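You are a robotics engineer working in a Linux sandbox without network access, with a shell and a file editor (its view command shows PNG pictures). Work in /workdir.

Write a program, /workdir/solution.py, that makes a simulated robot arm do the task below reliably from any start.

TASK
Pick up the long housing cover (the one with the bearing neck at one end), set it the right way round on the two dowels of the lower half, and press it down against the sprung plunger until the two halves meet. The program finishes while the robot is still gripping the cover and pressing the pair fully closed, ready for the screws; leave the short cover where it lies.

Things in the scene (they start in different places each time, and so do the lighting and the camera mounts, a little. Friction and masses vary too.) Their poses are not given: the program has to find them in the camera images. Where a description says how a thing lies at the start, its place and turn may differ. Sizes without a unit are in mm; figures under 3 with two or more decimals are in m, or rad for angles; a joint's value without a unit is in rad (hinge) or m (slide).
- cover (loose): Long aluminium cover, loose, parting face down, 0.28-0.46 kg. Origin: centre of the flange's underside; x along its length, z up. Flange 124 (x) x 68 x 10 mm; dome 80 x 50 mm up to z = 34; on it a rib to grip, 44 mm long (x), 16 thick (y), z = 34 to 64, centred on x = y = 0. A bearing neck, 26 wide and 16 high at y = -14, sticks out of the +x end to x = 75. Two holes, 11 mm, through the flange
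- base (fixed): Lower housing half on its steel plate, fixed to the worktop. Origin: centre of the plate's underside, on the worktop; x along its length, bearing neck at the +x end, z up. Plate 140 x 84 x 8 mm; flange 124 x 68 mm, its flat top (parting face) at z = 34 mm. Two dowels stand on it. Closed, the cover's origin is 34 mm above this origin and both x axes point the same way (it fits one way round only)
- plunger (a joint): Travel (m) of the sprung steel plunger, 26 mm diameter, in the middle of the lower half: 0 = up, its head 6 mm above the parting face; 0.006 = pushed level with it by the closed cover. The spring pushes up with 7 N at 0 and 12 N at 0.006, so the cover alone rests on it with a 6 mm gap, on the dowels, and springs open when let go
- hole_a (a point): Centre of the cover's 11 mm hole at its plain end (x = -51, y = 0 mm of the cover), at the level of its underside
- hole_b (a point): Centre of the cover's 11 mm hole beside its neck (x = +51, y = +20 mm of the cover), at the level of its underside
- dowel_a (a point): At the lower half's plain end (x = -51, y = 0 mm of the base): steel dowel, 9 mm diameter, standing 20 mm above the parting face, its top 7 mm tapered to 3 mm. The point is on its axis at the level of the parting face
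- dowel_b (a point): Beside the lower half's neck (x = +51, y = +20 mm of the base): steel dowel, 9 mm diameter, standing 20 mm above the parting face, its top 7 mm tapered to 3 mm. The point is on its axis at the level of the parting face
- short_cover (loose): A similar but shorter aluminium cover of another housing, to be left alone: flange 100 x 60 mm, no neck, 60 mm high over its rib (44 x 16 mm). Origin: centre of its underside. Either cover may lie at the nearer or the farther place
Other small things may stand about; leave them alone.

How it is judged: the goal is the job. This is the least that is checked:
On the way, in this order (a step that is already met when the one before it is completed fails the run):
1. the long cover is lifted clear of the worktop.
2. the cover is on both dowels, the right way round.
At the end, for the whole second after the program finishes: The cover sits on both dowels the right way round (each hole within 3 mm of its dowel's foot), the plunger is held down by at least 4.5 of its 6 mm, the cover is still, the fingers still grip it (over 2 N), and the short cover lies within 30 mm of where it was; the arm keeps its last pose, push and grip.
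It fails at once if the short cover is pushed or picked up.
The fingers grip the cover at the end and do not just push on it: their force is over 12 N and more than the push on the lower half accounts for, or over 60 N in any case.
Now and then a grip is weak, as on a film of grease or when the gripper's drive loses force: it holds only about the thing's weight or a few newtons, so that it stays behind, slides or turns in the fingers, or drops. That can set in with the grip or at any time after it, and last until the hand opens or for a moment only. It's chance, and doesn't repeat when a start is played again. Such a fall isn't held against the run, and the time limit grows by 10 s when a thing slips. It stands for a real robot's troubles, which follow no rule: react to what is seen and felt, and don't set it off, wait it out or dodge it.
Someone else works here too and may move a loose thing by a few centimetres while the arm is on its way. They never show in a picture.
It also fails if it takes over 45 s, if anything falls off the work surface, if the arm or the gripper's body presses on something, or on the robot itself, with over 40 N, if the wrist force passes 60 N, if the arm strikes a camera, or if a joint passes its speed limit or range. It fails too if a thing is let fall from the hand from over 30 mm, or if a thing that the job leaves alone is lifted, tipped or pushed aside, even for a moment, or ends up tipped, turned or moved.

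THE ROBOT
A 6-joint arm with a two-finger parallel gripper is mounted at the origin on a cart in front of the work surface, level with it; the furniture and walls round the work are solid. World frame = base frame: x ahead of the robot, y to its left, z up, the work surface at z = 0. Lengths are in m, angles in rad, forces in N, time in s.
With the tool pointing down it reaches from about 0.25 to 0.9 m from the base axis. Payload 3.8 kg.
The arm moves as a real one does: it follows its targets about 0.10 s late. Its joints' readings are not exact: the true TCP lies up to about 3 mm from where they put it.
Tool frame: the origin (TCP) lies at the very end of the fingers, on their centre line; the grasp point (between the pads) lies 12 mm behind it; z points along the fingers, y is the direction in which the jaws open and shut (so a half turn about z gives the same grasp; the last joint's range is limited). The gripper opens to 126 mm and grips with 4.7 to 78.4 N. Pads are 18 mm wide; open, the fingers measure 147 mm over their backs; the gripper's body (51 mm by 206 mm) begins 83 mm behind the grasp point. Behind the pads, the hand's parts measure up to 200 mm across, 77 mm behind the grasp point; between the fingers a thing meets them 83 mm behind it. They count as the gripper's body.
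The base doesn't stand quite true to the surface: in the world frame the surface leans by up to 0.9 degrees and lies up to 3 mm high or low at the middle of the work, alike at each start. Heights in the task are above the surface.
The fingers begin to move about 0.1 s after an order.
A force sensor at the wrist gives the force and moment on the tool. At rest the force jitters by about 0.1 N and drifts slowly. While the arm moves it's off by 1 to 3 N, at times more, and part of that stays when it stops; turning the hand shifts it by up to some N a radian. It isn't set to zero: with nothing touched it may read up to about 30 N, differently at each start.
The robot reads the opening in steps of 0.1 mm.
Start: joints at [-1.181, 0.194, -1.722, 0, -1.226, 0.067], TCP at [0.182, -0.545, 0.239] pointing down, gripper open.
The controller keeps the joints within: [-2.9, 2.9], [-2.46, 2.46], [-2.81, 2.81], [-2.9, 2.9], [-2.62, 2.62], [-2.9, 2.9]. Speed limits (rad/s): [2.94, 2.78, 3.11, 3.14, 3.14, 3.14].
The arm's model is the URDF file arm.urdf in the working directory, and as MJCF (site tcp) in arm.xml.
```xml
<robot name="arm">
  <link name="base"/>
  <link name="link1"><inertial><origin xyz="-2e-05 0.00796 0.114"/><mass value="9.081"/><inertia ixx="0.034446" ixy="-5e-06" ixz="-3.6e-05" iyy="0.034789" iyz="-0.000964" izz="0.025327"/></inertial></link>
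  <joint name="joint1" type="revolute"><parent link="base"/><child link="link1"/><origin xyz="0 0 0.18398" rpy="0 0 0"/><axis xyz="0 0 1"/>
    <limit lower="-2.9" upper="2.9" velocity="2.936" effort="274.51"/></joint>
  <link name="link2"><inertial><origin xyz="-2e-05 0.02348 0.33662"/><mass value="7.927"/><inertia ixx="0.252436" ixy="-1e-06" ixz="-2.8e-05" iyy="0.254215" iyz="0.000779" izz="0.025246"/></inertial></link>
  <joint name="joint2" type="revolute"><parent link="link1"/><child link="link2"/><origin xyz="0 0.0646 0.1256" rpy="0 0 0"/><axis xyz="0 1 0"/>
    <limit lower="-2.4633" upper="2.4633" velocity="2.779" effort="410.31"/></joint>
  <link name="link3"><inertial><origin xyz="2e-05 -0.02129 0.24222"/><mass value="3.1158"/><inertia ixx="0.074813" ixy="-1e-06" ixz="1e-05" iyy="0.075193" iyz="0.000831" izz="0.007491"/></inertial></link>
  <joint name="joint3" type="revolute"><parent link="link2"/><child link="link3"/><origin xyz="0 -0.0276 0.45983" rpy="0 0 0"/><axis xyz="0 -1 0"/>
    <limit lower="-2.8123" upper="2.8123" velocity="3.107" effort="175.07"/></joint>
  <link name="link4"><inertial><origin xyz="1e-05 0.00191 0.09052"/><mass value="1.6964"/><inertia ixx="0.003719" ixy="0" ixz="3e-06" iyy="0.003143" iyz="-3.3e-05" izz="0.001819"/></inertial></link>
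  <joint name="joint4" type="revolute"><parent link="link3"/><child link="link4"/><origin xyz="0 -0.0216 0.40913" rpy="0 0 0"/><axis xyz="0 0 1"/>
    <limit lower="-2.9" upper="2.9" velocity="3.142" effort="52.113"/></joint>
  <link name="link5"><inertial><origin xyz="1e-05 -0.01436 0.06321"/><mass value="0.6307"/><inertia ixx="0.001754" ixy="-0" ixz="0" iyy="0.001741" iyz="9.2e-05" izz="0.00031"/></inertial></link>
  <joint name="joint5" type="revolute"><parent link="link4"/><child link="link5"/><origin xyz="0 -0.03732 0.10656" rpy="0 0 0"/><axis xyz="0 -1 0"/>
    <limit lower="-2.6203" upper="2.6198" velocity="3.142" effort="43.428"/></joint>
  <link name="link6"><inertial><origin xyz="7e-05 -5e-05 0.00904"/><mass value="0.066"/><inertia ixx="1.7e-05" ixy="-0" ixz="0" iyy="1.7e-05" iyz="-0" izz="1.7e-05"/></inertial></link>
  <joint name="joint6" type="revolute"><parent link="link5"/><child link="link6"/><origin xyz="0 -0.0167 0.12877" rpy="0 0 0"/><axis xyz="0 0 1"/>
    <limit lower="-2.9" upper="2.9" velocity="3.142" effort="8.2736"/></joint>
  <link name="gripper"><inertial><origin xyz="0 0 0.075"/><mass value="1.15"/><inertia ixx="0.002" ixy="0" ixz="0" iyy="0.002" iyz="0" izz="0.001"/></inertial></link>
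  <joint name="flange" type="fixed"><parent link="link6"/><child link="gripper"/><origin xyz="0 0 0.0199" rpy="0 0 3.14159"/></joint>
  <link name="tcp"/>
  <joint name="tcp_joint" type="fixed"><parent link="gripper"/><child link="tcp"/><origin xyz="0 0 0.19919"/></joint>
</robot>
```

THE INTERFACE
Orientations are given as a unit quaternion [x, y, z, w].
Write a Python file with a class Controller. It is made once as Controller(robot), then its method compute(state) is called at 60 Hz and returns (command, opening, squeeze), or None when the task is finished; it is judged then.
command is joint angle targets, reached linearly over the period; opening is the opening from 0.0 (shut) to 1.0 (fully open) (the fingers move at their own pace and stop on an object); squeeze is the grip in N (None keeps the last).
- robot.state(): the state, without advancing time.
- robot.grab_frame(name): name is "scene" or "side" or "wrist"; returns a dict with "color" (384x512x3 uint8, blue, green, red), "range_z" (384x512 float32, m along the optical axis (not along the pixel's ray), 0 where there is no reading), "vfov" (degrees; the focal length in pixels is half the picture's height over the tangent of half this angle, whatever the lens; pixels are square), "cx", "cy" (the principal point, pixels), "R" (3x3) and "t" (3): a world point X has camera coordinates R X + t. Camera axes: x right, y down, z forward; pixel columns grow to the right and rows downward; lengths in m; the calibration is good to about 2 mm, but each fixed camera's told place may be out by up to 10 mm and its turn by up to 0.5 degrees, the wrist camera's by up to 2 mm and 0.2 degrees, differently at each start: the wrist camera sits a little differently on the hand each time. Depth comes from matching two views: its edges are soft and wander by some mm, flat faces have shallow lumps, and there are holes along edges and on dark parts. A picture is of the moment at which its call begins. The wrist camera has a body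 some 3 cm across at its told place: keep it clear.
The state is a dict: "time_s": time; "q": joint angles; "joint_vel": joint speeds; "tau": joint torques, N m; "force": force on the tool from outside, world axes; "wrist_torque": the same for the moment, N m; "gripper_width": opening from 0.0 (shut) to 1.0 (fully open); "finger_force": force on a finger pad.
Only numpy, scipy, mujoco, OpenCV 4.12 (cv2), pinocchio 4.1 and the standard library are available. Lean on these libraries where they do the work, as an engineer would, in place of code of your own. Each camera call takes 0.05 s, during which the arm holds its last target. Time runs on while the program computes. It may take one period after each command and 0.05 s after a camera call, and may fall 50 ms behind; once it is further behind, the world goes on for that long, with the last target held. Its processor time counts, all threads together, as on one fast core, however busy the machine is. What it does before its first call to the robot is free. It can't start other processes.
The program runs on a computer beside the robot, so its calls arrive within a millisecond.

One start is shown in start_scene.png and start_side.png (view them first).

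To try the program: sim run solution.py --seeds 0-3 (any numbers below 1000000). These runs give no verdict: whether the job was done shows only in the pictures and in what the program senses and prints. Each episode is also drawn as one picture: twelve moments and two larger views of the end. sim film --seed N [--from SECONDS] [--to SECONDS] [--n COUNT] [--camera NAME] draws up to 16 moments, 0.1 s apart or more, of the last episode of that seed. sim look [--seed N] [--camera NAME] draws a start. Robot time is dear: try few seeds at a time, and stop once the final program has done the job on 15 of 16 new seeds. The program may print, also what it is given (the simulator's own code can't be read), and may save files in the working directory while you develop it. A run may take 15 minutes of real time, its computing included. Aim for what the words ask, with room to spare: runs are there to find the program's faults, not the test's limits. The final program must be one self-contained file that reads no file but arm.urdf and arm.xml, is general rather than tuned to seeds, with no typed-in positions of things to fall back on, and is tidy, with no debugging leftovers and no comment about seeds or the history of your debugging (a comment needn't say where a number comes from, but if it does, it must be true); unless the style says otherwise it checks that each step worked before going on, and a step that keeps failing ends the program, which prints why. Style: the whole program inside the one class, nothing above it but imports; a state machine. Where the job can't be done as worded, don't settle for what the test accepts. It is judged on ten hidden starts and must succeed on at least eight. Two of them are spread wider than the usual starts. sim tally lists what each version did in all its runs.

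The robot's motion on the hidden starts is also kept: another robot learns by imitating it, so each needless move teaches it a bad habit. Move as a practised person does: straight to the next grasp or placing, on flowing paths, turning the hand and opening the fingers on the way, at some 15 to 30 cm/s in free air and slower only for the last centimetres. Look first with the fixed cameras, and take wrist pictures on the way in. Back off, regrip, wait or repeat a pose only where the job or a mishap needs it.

View /workdir/start_scene.png

View /workdir/start_side.png

```bash
cd /workdir; ls -la; cat arm.xml; sim --help; which python python3; python3 -V; nproc
```

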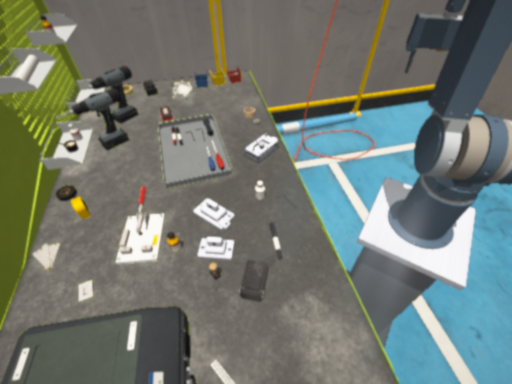

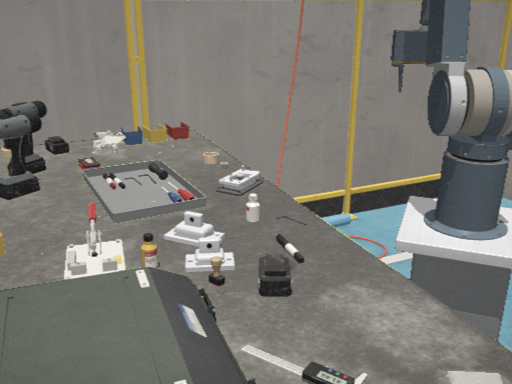

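```text
total 568
drwxr-xr-x  3 agent agent   4096 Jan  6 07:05 .
drwxr-xr-x 23 root  root    4096 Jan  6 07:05 ..
-rw-r--r--  1 agent agent   3054 Jan  1  1970 arm.urdf
-rw-r--r--  1 agent agent   2088 Jan  1  1970 arm.xml
drwxr-xr-x  2 agent agent   4096 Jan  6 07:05 pics
-rw-r--r--  1 agent agent 249574 Jan  1  1970 start_scene.png
-rw-r--r--  1 agent agent 308657 Jan  1  1970 start_side.png
<mujoco model="arm">
  <compiler angle="radian" eulerseq="XYZ"/>
  <worldbody>
    <body name="link1" pos="0 0 0.18398" euler="0 0 0">
      <joint name="joint1" axis="0 0 1" range="-2.9 2.9" armature="11.5"/>
      <inertial pos="-2e-05 0.00796 0.114" mass="9.081" fullinertia="0.034446 0.034789 0.025327 -5e-06 -3.6e-05 -0.000964"/>
      <body name="link2" pos="0 0.0646 0.1256" euler="0 0 0">
        <joint name="joint2" axis="0 1 0" range="-2.4633 2.4633" armature="19.7"/>
        <inertial pos="-2e-05 0.02348 0.33662" mass="7.927" fullinertia="0.252436 0.254215 0.025246 -1e-06 -2.8e-05 0.000779"/>
        <body name="link3" pos="0 -0.0276 0.45983" euler="0 0 0">
          <joint name="joint3" axis="0 -1 0" range="-2.8123 2.8123" armature="6.49"/>
          <inertial pos="2e-05 -0.02129 0.24222" mass="3.1158" fullinertia="0.074813 0.075193 0.007491 -1e-06 1e-05 0.000831"/>
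          <body name="link4" pos="0 -0.0216 0.40913" euler="0 0 0">
            <joint name="joint4" axis="0 0 1" range="-2.9 2.9" armature="0.256"/>
            <inertial pos="1e-05 0.00191 0.09052" mass="1.6964" fullinertia="0.003719 0.003143 0.001819 0 3e-06 -3.3e-05"/>
            <body name="link5" pos="0 -0.03732 0.10656" euler="0 0 0">
              <joint name="joint5" axis="0 -1 0" range="-2.6203 2.6198" armature="0.24"/>
              <inertial pos="1e-05 -0.01436 0.06321" mass="0.6307" fullinertia="0.001754 0.001741 0.00031 -0 0 9.2e-05"/>
              <body name="link6" pos="0 -0.0167 0.12877" euler="0 0 0">
                <joint name="joint6" axis="0 0 1" range="-2.9 2.9" armature="0.0208"/>
                <inertial pos="7e-05 -5e-05 0.00904" mass="0.066" fullinertia="1.7e-05 1.7e-05 1.7e-05 -0 0 -0"/>
                <body name="gripper" pos="0 0 0.0199" euler="0 0 3.14159">
                  <inertial pos="0 0 0.075" mass="1.15" diaginertia="0.002 0.002 0.001"/>
                  <site name="tcp" pos="0 0 0.19919"/>
                </body>
              </body>
            </body>
          </body>
        </body>
      </body>
    </body>
  </worldbody>
</mujoco>usage: sim [-h] {run,look,film,tally} ...

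positional arguments:
  {run,look,film,tally}

options:
  -h, --help            show this help message and exit
/bin/python
/bin/python3
Python 3.13.15
4
```

```bash
cd /workdir; for c in run look film tally; do sim $c --help; done; ls pics
mkdir -p dev data
cat > dev/grab.py <<'E'
import numpy as np, pickle, time, os
class Controller:
    def __init__(s, robot):
        s.r=robot
    def compute(s, st):
        d={n:s.r.grab_frame(n) for n in ('scene','side','wrist')}
        d['st']=st
        k=len([f for f in os.listdir('/workdir/data') if f.startswith('g')])
        pickle.dump(d,open(f'/workdir/data/g{k}.pkl','wb'))
        print(k,st)
        for n in ('scene','side','wrist'):
            f=d[n];print(n,f['vfov'],f['cx'],f['cy'],-np.array(f['R']).T@f['t'],np.array(f['R']).round(3).tolist())
        return None
E
sim run dev/grab.py --seeds 0-3; ls data pics
```

```text
usage: sim run [-h] [--seeds SEEDS] [--film] program

positional arguments:
  program

options:
  -h, --help     show this help message and exit
  --seeds SEEDS
  --film
usage: sim look [-h] [--seed SEED] [--camera CAMERA]

options:
  -h, --help       show this help message and exit
  --seed SEED
  --camera CAMERA
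usage: sim film [-h] [--seed SEED] [--from START] [--to STOP] [--n N]
                [--camera CAMERA]

options:
  -h, --help       show this help message and exit
  --seed SEED
  --from START
  --to STOP
  --n N
  --camera CAMERA
usage: sim tally [-h] [program]

positional arguments:
  program

options:
  -h, --help  show this help message and exit
seed 0: ran (1.45 s)
  peaks (forces smoothed over 0.04 s; joint_speed as a share of its limit): {'wrist_N': 0.07, 'joint_speed': 0.0}
  printed:
    3 {'time_s': 0.0, 'q': array([-1.18079896e+00,  1.94209674e-01, -1.72331279e+00,  8.13910166e-05,
           -1.22570008e+00,  6.71815271e-02]), 'joint_vel': array([ 1.17670497e-03, -4.04279451e-04,  9.51228932e-03, -7.72126013e-04,
           -2.37141565e-03, -2.63142578e-06]), 'tau': array([-3.68945435e-01, -5.11649709e+01,  3.43496794e+01, -9.19011654e-01,
           -2.66056229e-03,  2.17600836e-03]), 'force': array([  5.28832392,  10.07701974, -16.87344885]), 'wrist_torque': array([ 0.33601145, -0.02091463,  0.09367763]), 'finger_force': 0.0, 'gripper_width': 0.9998414711477489}
    scene 69.63090246984822 255.37613136895348 191.889298915302 [0.14031342 0.69753662 0.71202349] [[-0.859, -0.511, -0.028], [-0.352, 0.629, -0.694], [0.373, -0.586, -0.72]]
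    side 40.08631001288625 255.98102174377567 192.5035035224108 [0.05435181 1.34191391 0.49877091] [[-0.938, -0.345, -0.022], [-0.097, 0.323, -0.941], [0.332, -0.881, -0.337]]
    wrist 55.6910683122078 252.89978145879078 189.94950117520094 [ 0.19684283 -0.62449058  0.41607478] [[-0.948, -0.317, 0.001], [-0.306, 0.914, 0.268], [-0.086, 0.253, -0.964]]
seed 1: ran (1.45 s)
  peaks (forces smoothed over 0.04 s; joint_speed as a share of its limit): {'wrist_N': 0.07, 'joint_speed': 0.0}
  printed:
    0 {'time_s': 0.0, 'q': array([-1.18079035e+00,  1.94217568e-01, -1.72332480e+00,  7.28171494e-05,
           -1.22569764e+00,  6.72043104e-02]), 'joint_vel': array([-2.14616852e-04,  5.76505399e-04,  9.80903428e-03, -1.85000638e-05,
            1.50019869e-03,  1.75289720e-03]), 'tau': array([-3.67770719e-01, -5.11720744e+01,  3.43523605e+01, -9.18207174e-01,
            3.32552859e-03,  5.05374108e-03]), 'force': array([ 1.47656082, -9.66884578, -4.35272327]), 'wrist_torque': array([0.03092978, 0.00026792, 0.02223558]), 'finger_force': 0.0, 'gripper_width': 0.9998414711477489}
    scene 69.63090246984822 255.37613136895348 191.889298915302 [0.15822404 0.71709577 0.71113281] [[-0.825, -0.565, -0.016], [-0.397, 0.6, -0.694], [0.402, -0.566, -0.719]]
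    side 40.08631001288625 255.98102174377567 192.5035035224108 [0.07183583 1.34635242 0.52263548] [[-0.945, -0.327, -0.016], [-0.102, 0.34, -0.935], [0.312, -0.882, -0.355]]
    wrist 55.6910683122078 252.89978145879078 189.94950117520094 [ 0.19684509 -0.62449009  0.41607601] [[-0.948, -0.317, 0.001], [-0.306, 0.914, 0.268], [-0.086, 0.253, -0.964]]
seed 2: ran (1.45 s)
  peaks (forces smoothed over 0.04 s; joint_speed as a share of its limit): {'wrist_N': 0.07, 'joint_speed': 0.0}
  printed:
    1 {'time_s': 0.0, 'q': array([-1.18077875e+00,  1.94217863e-01, -1.72331926e+00,  8.05877776e-05,
           -1.22570702e+00,  6.72112208e-02]), 'joint_vel': array([-0.00046552, -0.00067966,  0.01280656,  0.00079116,  0.00052531,
           -0.00148204]), 'tau': array([-3.68925974e-01, -5.11768494e+01,  3.43494677e+01, -9.19119645e-01,
           -2.16902392e-03, -3.89294694e-03]), 'force': array([ -0.39617336,  -3.63335111, -14.49687189]), 'wrist_torque': array([ 0.07939035, -0.21802203,  0.05365597]), 'finger_force': 0.0, 'gripper_width': 0.9998414711477489}
    scene 69.63090246984822 255.37613136895348 191.889298915302 [0.13432599 0.70043295 0.71661391] [[-0.834, -0.551, -0.011], [-0.392, 0.607, -0.691], [0.388, -0.572, -0.723]]
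    side 40.08631001288625 255.98102174377567 192.5035035224108 [0.07805845 1.34378813 0.51846992] [[-0.937, -0.348, -0.037], [-0.088, 0.337, -0.937], [0.339, -0.875, -0.347]]
    wrist 55.6910683122078 252.89978145879078 189.94950117520094 [ 0.19684741 -0.62448669  0.41607718] [[-0.948, -0.317, 0.001], [-0.306, 0.914, 0.268], [-0.086, 0.253, -0.964]]
seed 3: ran (1.45 s)
  peaks (forces smoothed over 0.04 s; joint_speed as a share of its limit): {'wrist_N': 0.07, 'joint_speed': 0.0}
  printed:
    2 {'time_s': 0.0, 'q': array([-1.18078711e+00,  1.94216313e-01, -1.72332786e+00,  7.96089060e-05,
           -1.22568605e+00,  6.71997718e-02]), 'joint_vel': array([-0.00079686,  0.0012271 ,  0.01174731,  0.00119166, -0.00109127,
           -0.00100956]), 'tau': array([-3.73459900e-01, -5.11848720e+01,  3.43482473e+01, -9.13042201e-01,
            3.87243572e-04, -7.67674192e-04]), 'force': array([4.77529825, 0.03133282, 0.54465626]), 'wrist_torque': array([-0.01045775, -0.0605819 ,  0.04402065]), 'finger_force': 0.0, 'gripper_width': 0.9998414711477489}
    scene 69.63090246984822 255.37613136895348 191.889298915302 [0.14513956 0.71298567 0.7213357 ] [[-0.822, -0.569, 0.005], [-0.413, 0.591, -0.693], [0.391, -0.573, -0.72]]
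    side 40.08631001288625 255.98102174377567 192.5035035224108 [0.05372752 1.34313316 0.51564627] [[-0.928, -0.372, 0.017], [-0.144, 0.317, -0.937], [0.344, -0.872, -0.348]]
    wrist 55.6910683122078 252.89978145879078 189.94950117520094 [ 0.19684433 -0.62448989  0.41607558] [[-0.948, -0.317, 0.001], [-0.306, 0.914, 0.268], [-0.086, 0.253, -0.964]]
4 run
data:
g0.pkl
g1.pkl
g2.pkl
g3.pkl

pics:
```

```bash
cd /workdir; cat > dev/u.py <<'E'
import numpy as np, pickle, cv2
def cloud(f):
    z=f['range_z'];h,w=z.shape;F=h/2/np.tan(np.radians(f['vfov'])/2)
    u,v=np.meshgrid(np.arange(w),np.arange(h))
    P=np.dstack([(u-f['cx'])/F*z,(v-f['cy'])/F*z,z])
    return (P-np.array(f['t']))@np.array(f['R']), z>0
def top(f,x0=0.1,x1=0.9,y0=-0.6,y1=0.5,res=0.002):
    P,ok=cloud(f);P=P[ok];C=f['color'][ok]
    o=np.argsort(P[:,2]);P=P[o];C=C[o]
    H=int((x1-x0)/res);W=int((y1-y0)/res)
    r=((x1-P[:,0])/res).astype(int);c=((y1-P[:,1])/res).astype(int)
    m=(r>=0)&(r<H)&(c>=0)&(c<W)
    a=np.zeros((H,W,3),np.uint8);b=a.copy()
    col=cv2.applyColorMap(np.clip((P[:,2]+.015)/.09*255,0,255).astype(np.uint8)[:,None],cv2.COLORMAP_TURBO)[:,0]
    for dr in (0,1):
      for dc in (0,1):
        rr=np.clip(r[m]+dr,0,H-1);cc=np.clip(c[m]+dc,0,W-1)
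        a[rr,cc]=C[m];b[rr,cc]=col[m]
    return a,b
E
cat > dev/v1.py <<'E'
from u import *
rows=[]
for k in range(4):
    d=pickle.load(open(f'/workdir/data/g{k}.pkl','rb'))
    rows.append(np.hstack([d[n]['color'] for n in('scene','side','wrist')]))
cv2.imwrite('/workdir/pics/a.png',np.vstack(rows))
d=pickle.load(open(f'/workdir/data/g3.pkl','rb'))
cv2.imwrite('/workdir/pics/b.png',cv2.resize(np.vstack([np.hstack(top(d[n])) for n in('scene','side')]),None,fx=1.5,fy=1.5))
E
cd dev; python v1.py
```

View /workdir/pics/a.png

View /workdir/pics/b.png

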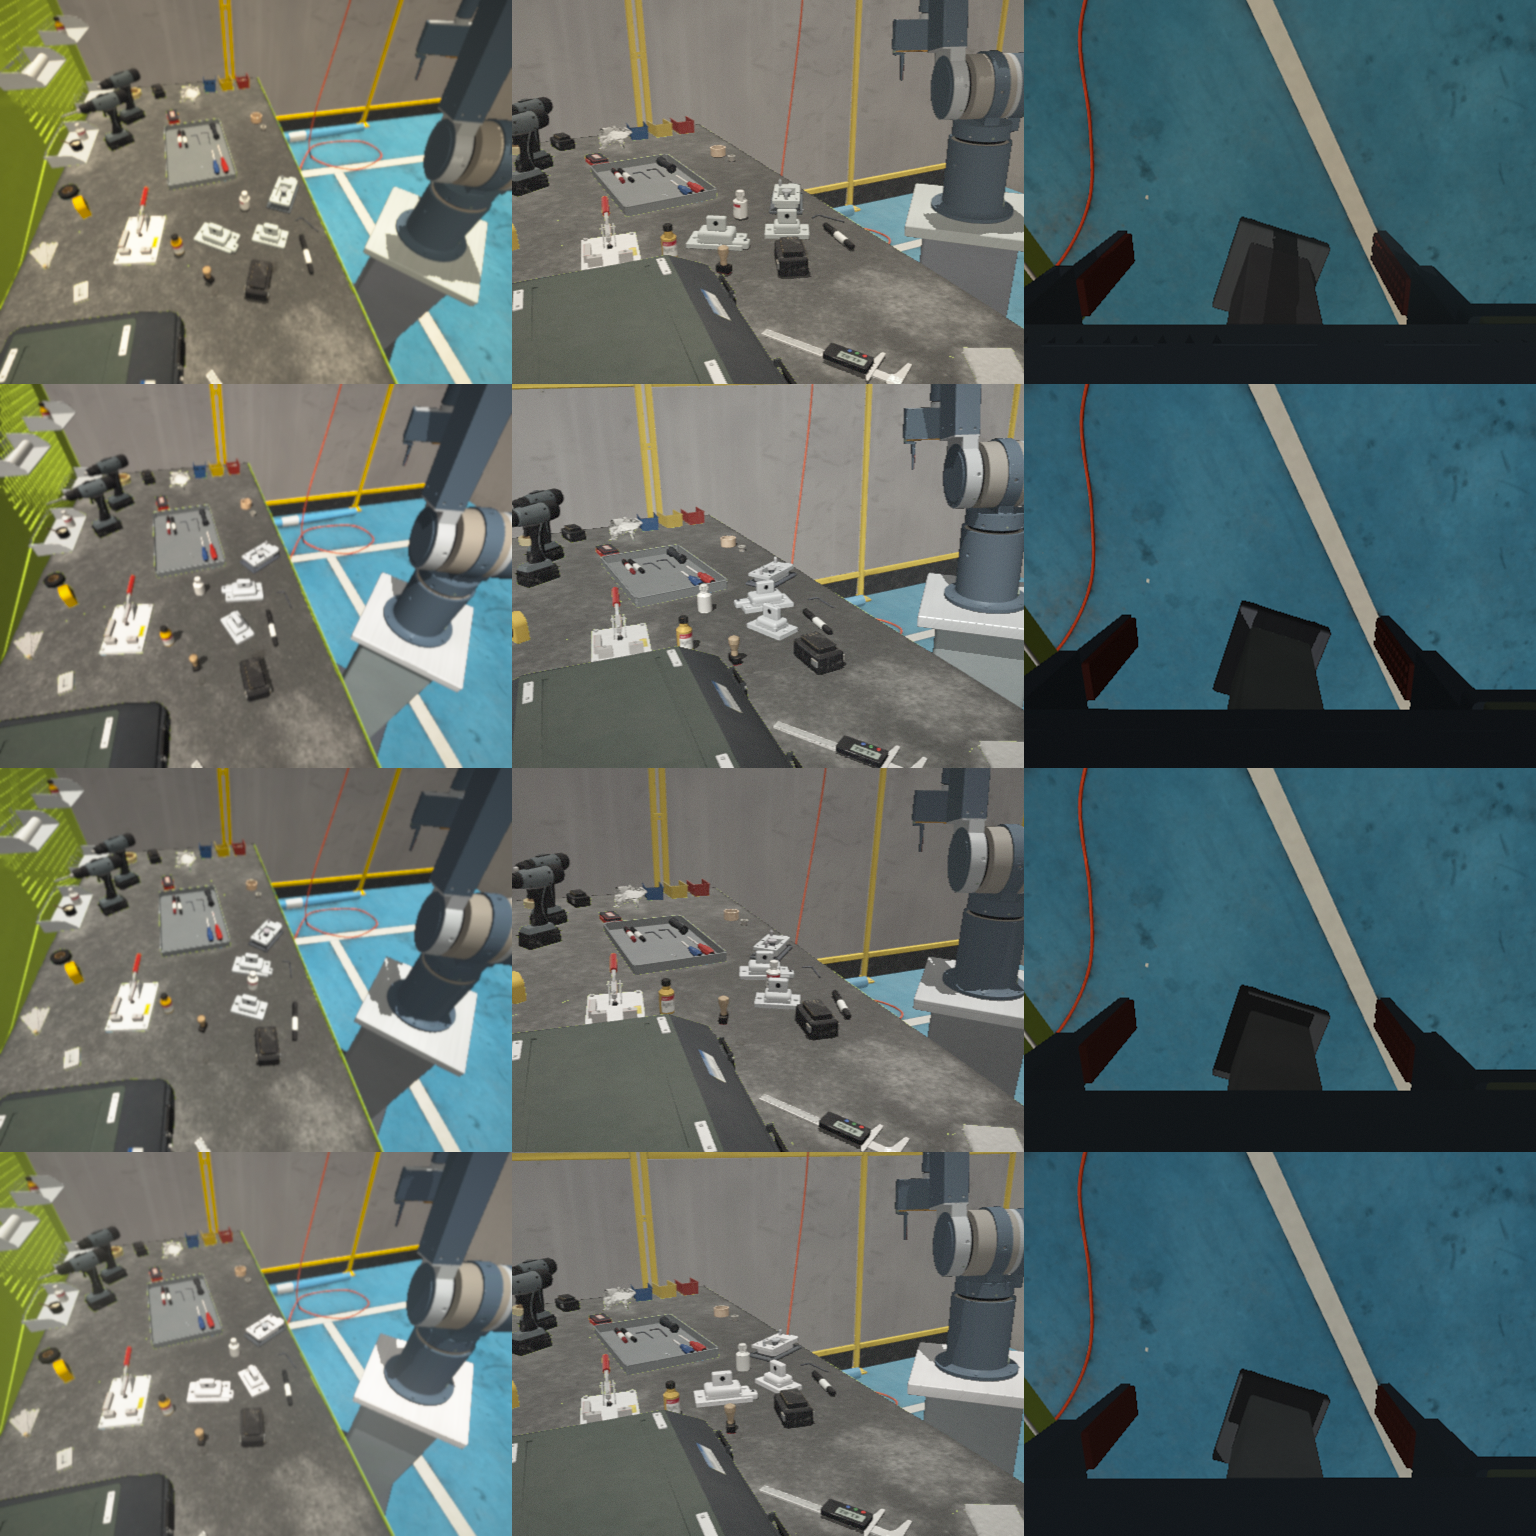

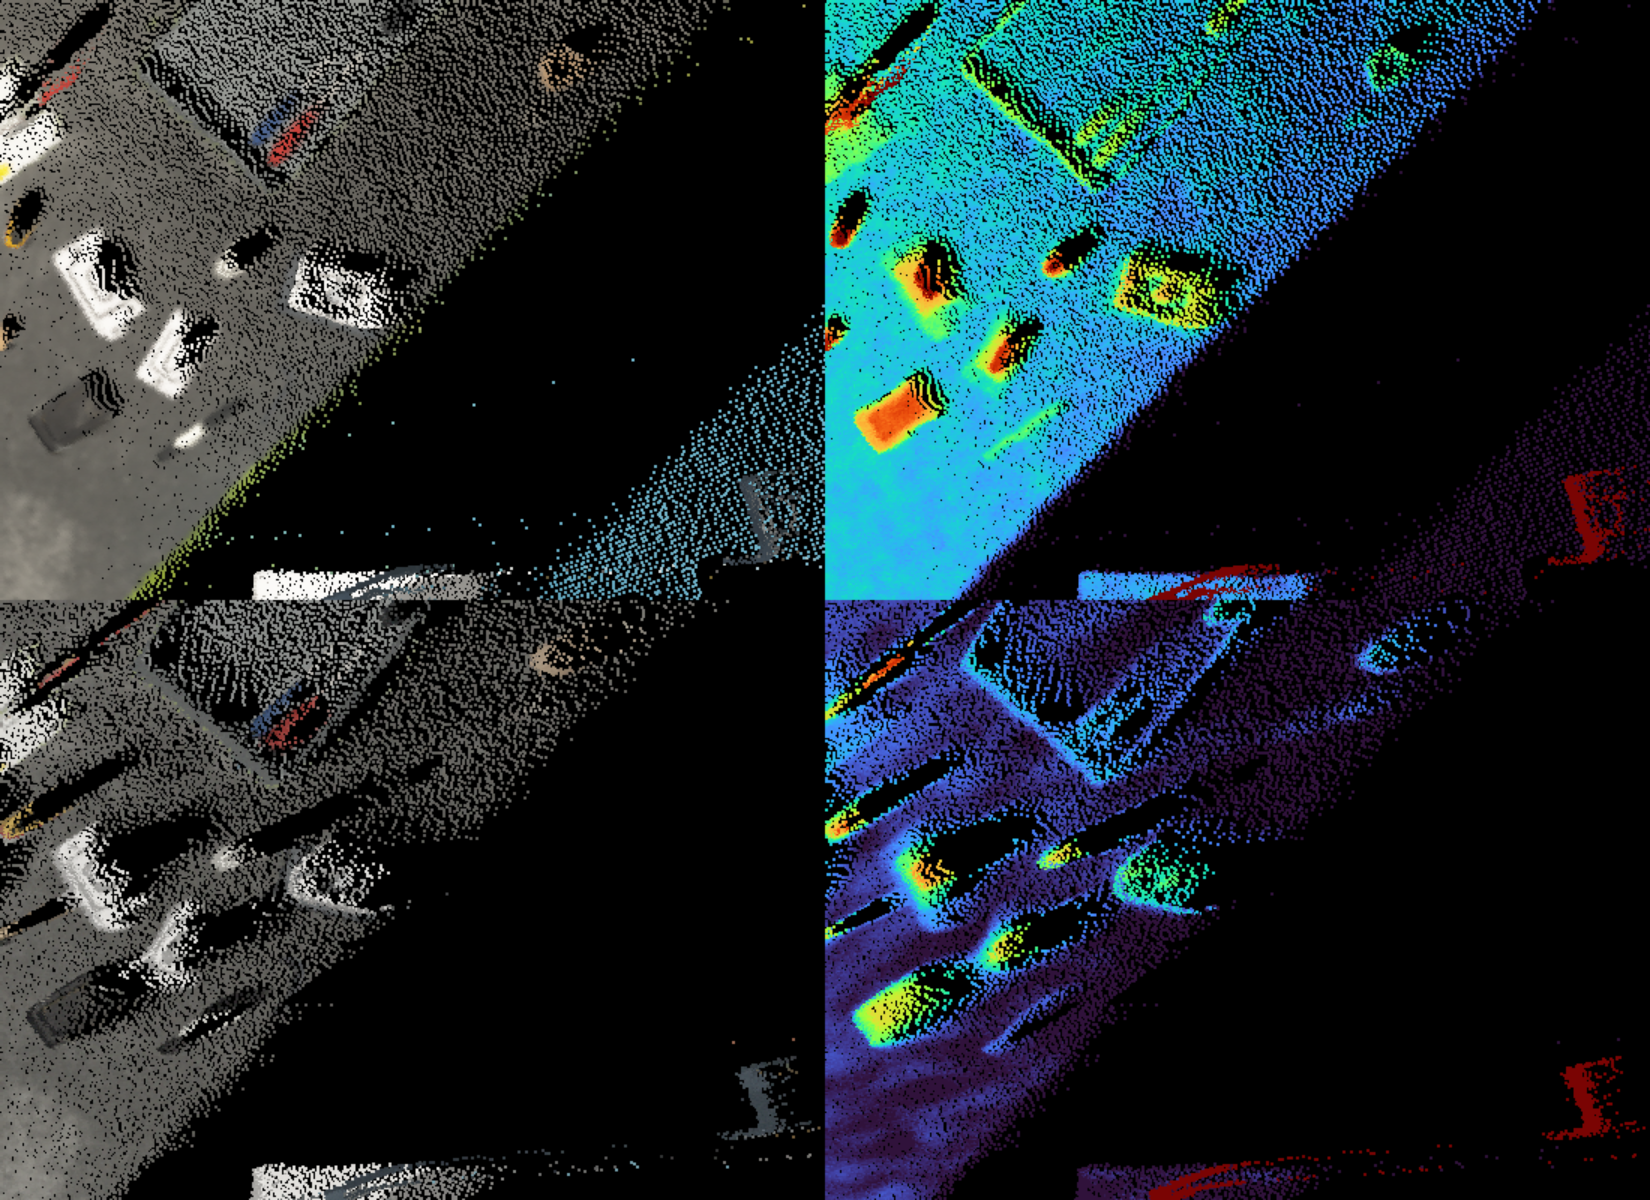

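```bash
cd /workdir; cat > dev/survey.py <<'E'
import numpy as np, pickle, time, os, mujoco
from scipy.spatial.transform import Rotation as Ro
class Controller:
    def __init__(s, robot):
        print(os.getcwd(), __file__)
        s.r=robot; s.m=mujoco.MjModel.from_xml_path('arm.xml'); s.d=mujoco.MjData(s.m); s.g=None; s.log=[];s.fr=[]
    def fk(s,q):
        s.d.qpos[:]=q; mujoco.mj_kinematics(s.m,s.d); mujoco.mj_comPos(s.m,s.d)
        return s.d.site_xpos[0].copy(), s.d.site_xmat[0].reshape(3,3).copy()
    def ik(s,p,yaw,q):
        c,n=np.cos(yaw),np.sin(yaw); R=np.array([[c,n,0],[n,-c,0],[0,0,-1.]]);q=q.copy()
        for i in range(4):
            a,B=s.fk(q);J=np.zeros((6,6));mujoco.mj_jacSite(s.m,s.d,J[:3],J[3:],0)
            q+=np.linalg.solve(J,np.r_[p-a,Ro.from_matrix(R@B.T).as_rotvec()])
        return q
    def run(s):
        q=s.st['q'].copy();p,R=s.fk(q);print(p,R);yaw=np.arctan2(R[1,0],R[0,0]);cur=np.r_[p,yaw]
        y0=yaw+1.248
        for w,T in (([.5,.03,.2,y0],3),([.5,.03,.13,y0],.7),([.5,.03,.13,y0+1.3],1.2),([.5,.03,.09,y0+1.3],.6),([.52,.37,.18,y0+.5],2),([.52,.37,.11,y0+.5],.7),([.43,.265,.13,y0+.5],1)):
            w=np.array(w);n=int(T*60)
            for i in range(n+20):
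                u=min(1,(i+1)/n);u=u**3*(10-15*u+6*u*u);x=cur+(w-cur)*u;q=s.ik(x[:3],x[3],q)
                if i==int(n*.75): s.fr.append((s.r.grab_frame('wrist'),s.st))
                yield q,.5,40
            cur=w; s.fr.append((s.r.grab_frame('wrist'),s.st))
        pickle.dump((s.fr,s.log),open('/workdir/data/s0.pkl','wb'))
    def compute(s, st):
        s.st=st
        if s.g is None:s.g=s.run()
        o=next(s.g,None)
        if o: s.log.append((st,o[0]))
        return o
E
sim run dev/survey.py --seeds 0; cd dev; cat > v2.py <<'E'
from u import *
fr,log=pickle.load(open('/workdir/data/s0.pkl','rb'))
im=[]
for f,st in fr[1::2]:
    P,ok=cloud(f);c=cv2.applyColorMap(np.clip((P[...,2]+.015)/.09*255,0,255).astype(np.uint8),cv2.COLORMAP_TURBO);c[~ok]=0
    im.append(np.hstack([f['color'],c]))
im.append(np.hstack([fr[0][0]['color'],fr[8][0]['color']]))
cv2.imwrite('/workdir/pics/a.png',np.vstack([np.hstack(im[i:i+2]) for i in range(0,8,2)]))
E
python v2.py
```

View /workdir/pics/a.png

```text
seed 0: ran (13.53 s)
  peaks (forces smoothed over 0.04 s; joint_speed as a share of its limit): {'wrist_N': 1.77, 'joint_speed': 0.63}
  printed:
    /workdir /workdir/dev/survey.py
    [ 0.18221812 -0.54480897  0.23765967] [[ 3.17214101e-01 -9.48353791e-01 -5.48817839e-04]
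     [-9.48352547e-01 -3.17214574e-01  1.53661527e-03]
     [-1.63134793e-03  3.30367632e-05 -9.99998669e-01]]
seed 0 drawn, picture: /workdir/pics/film_5_0.png
1 run
```

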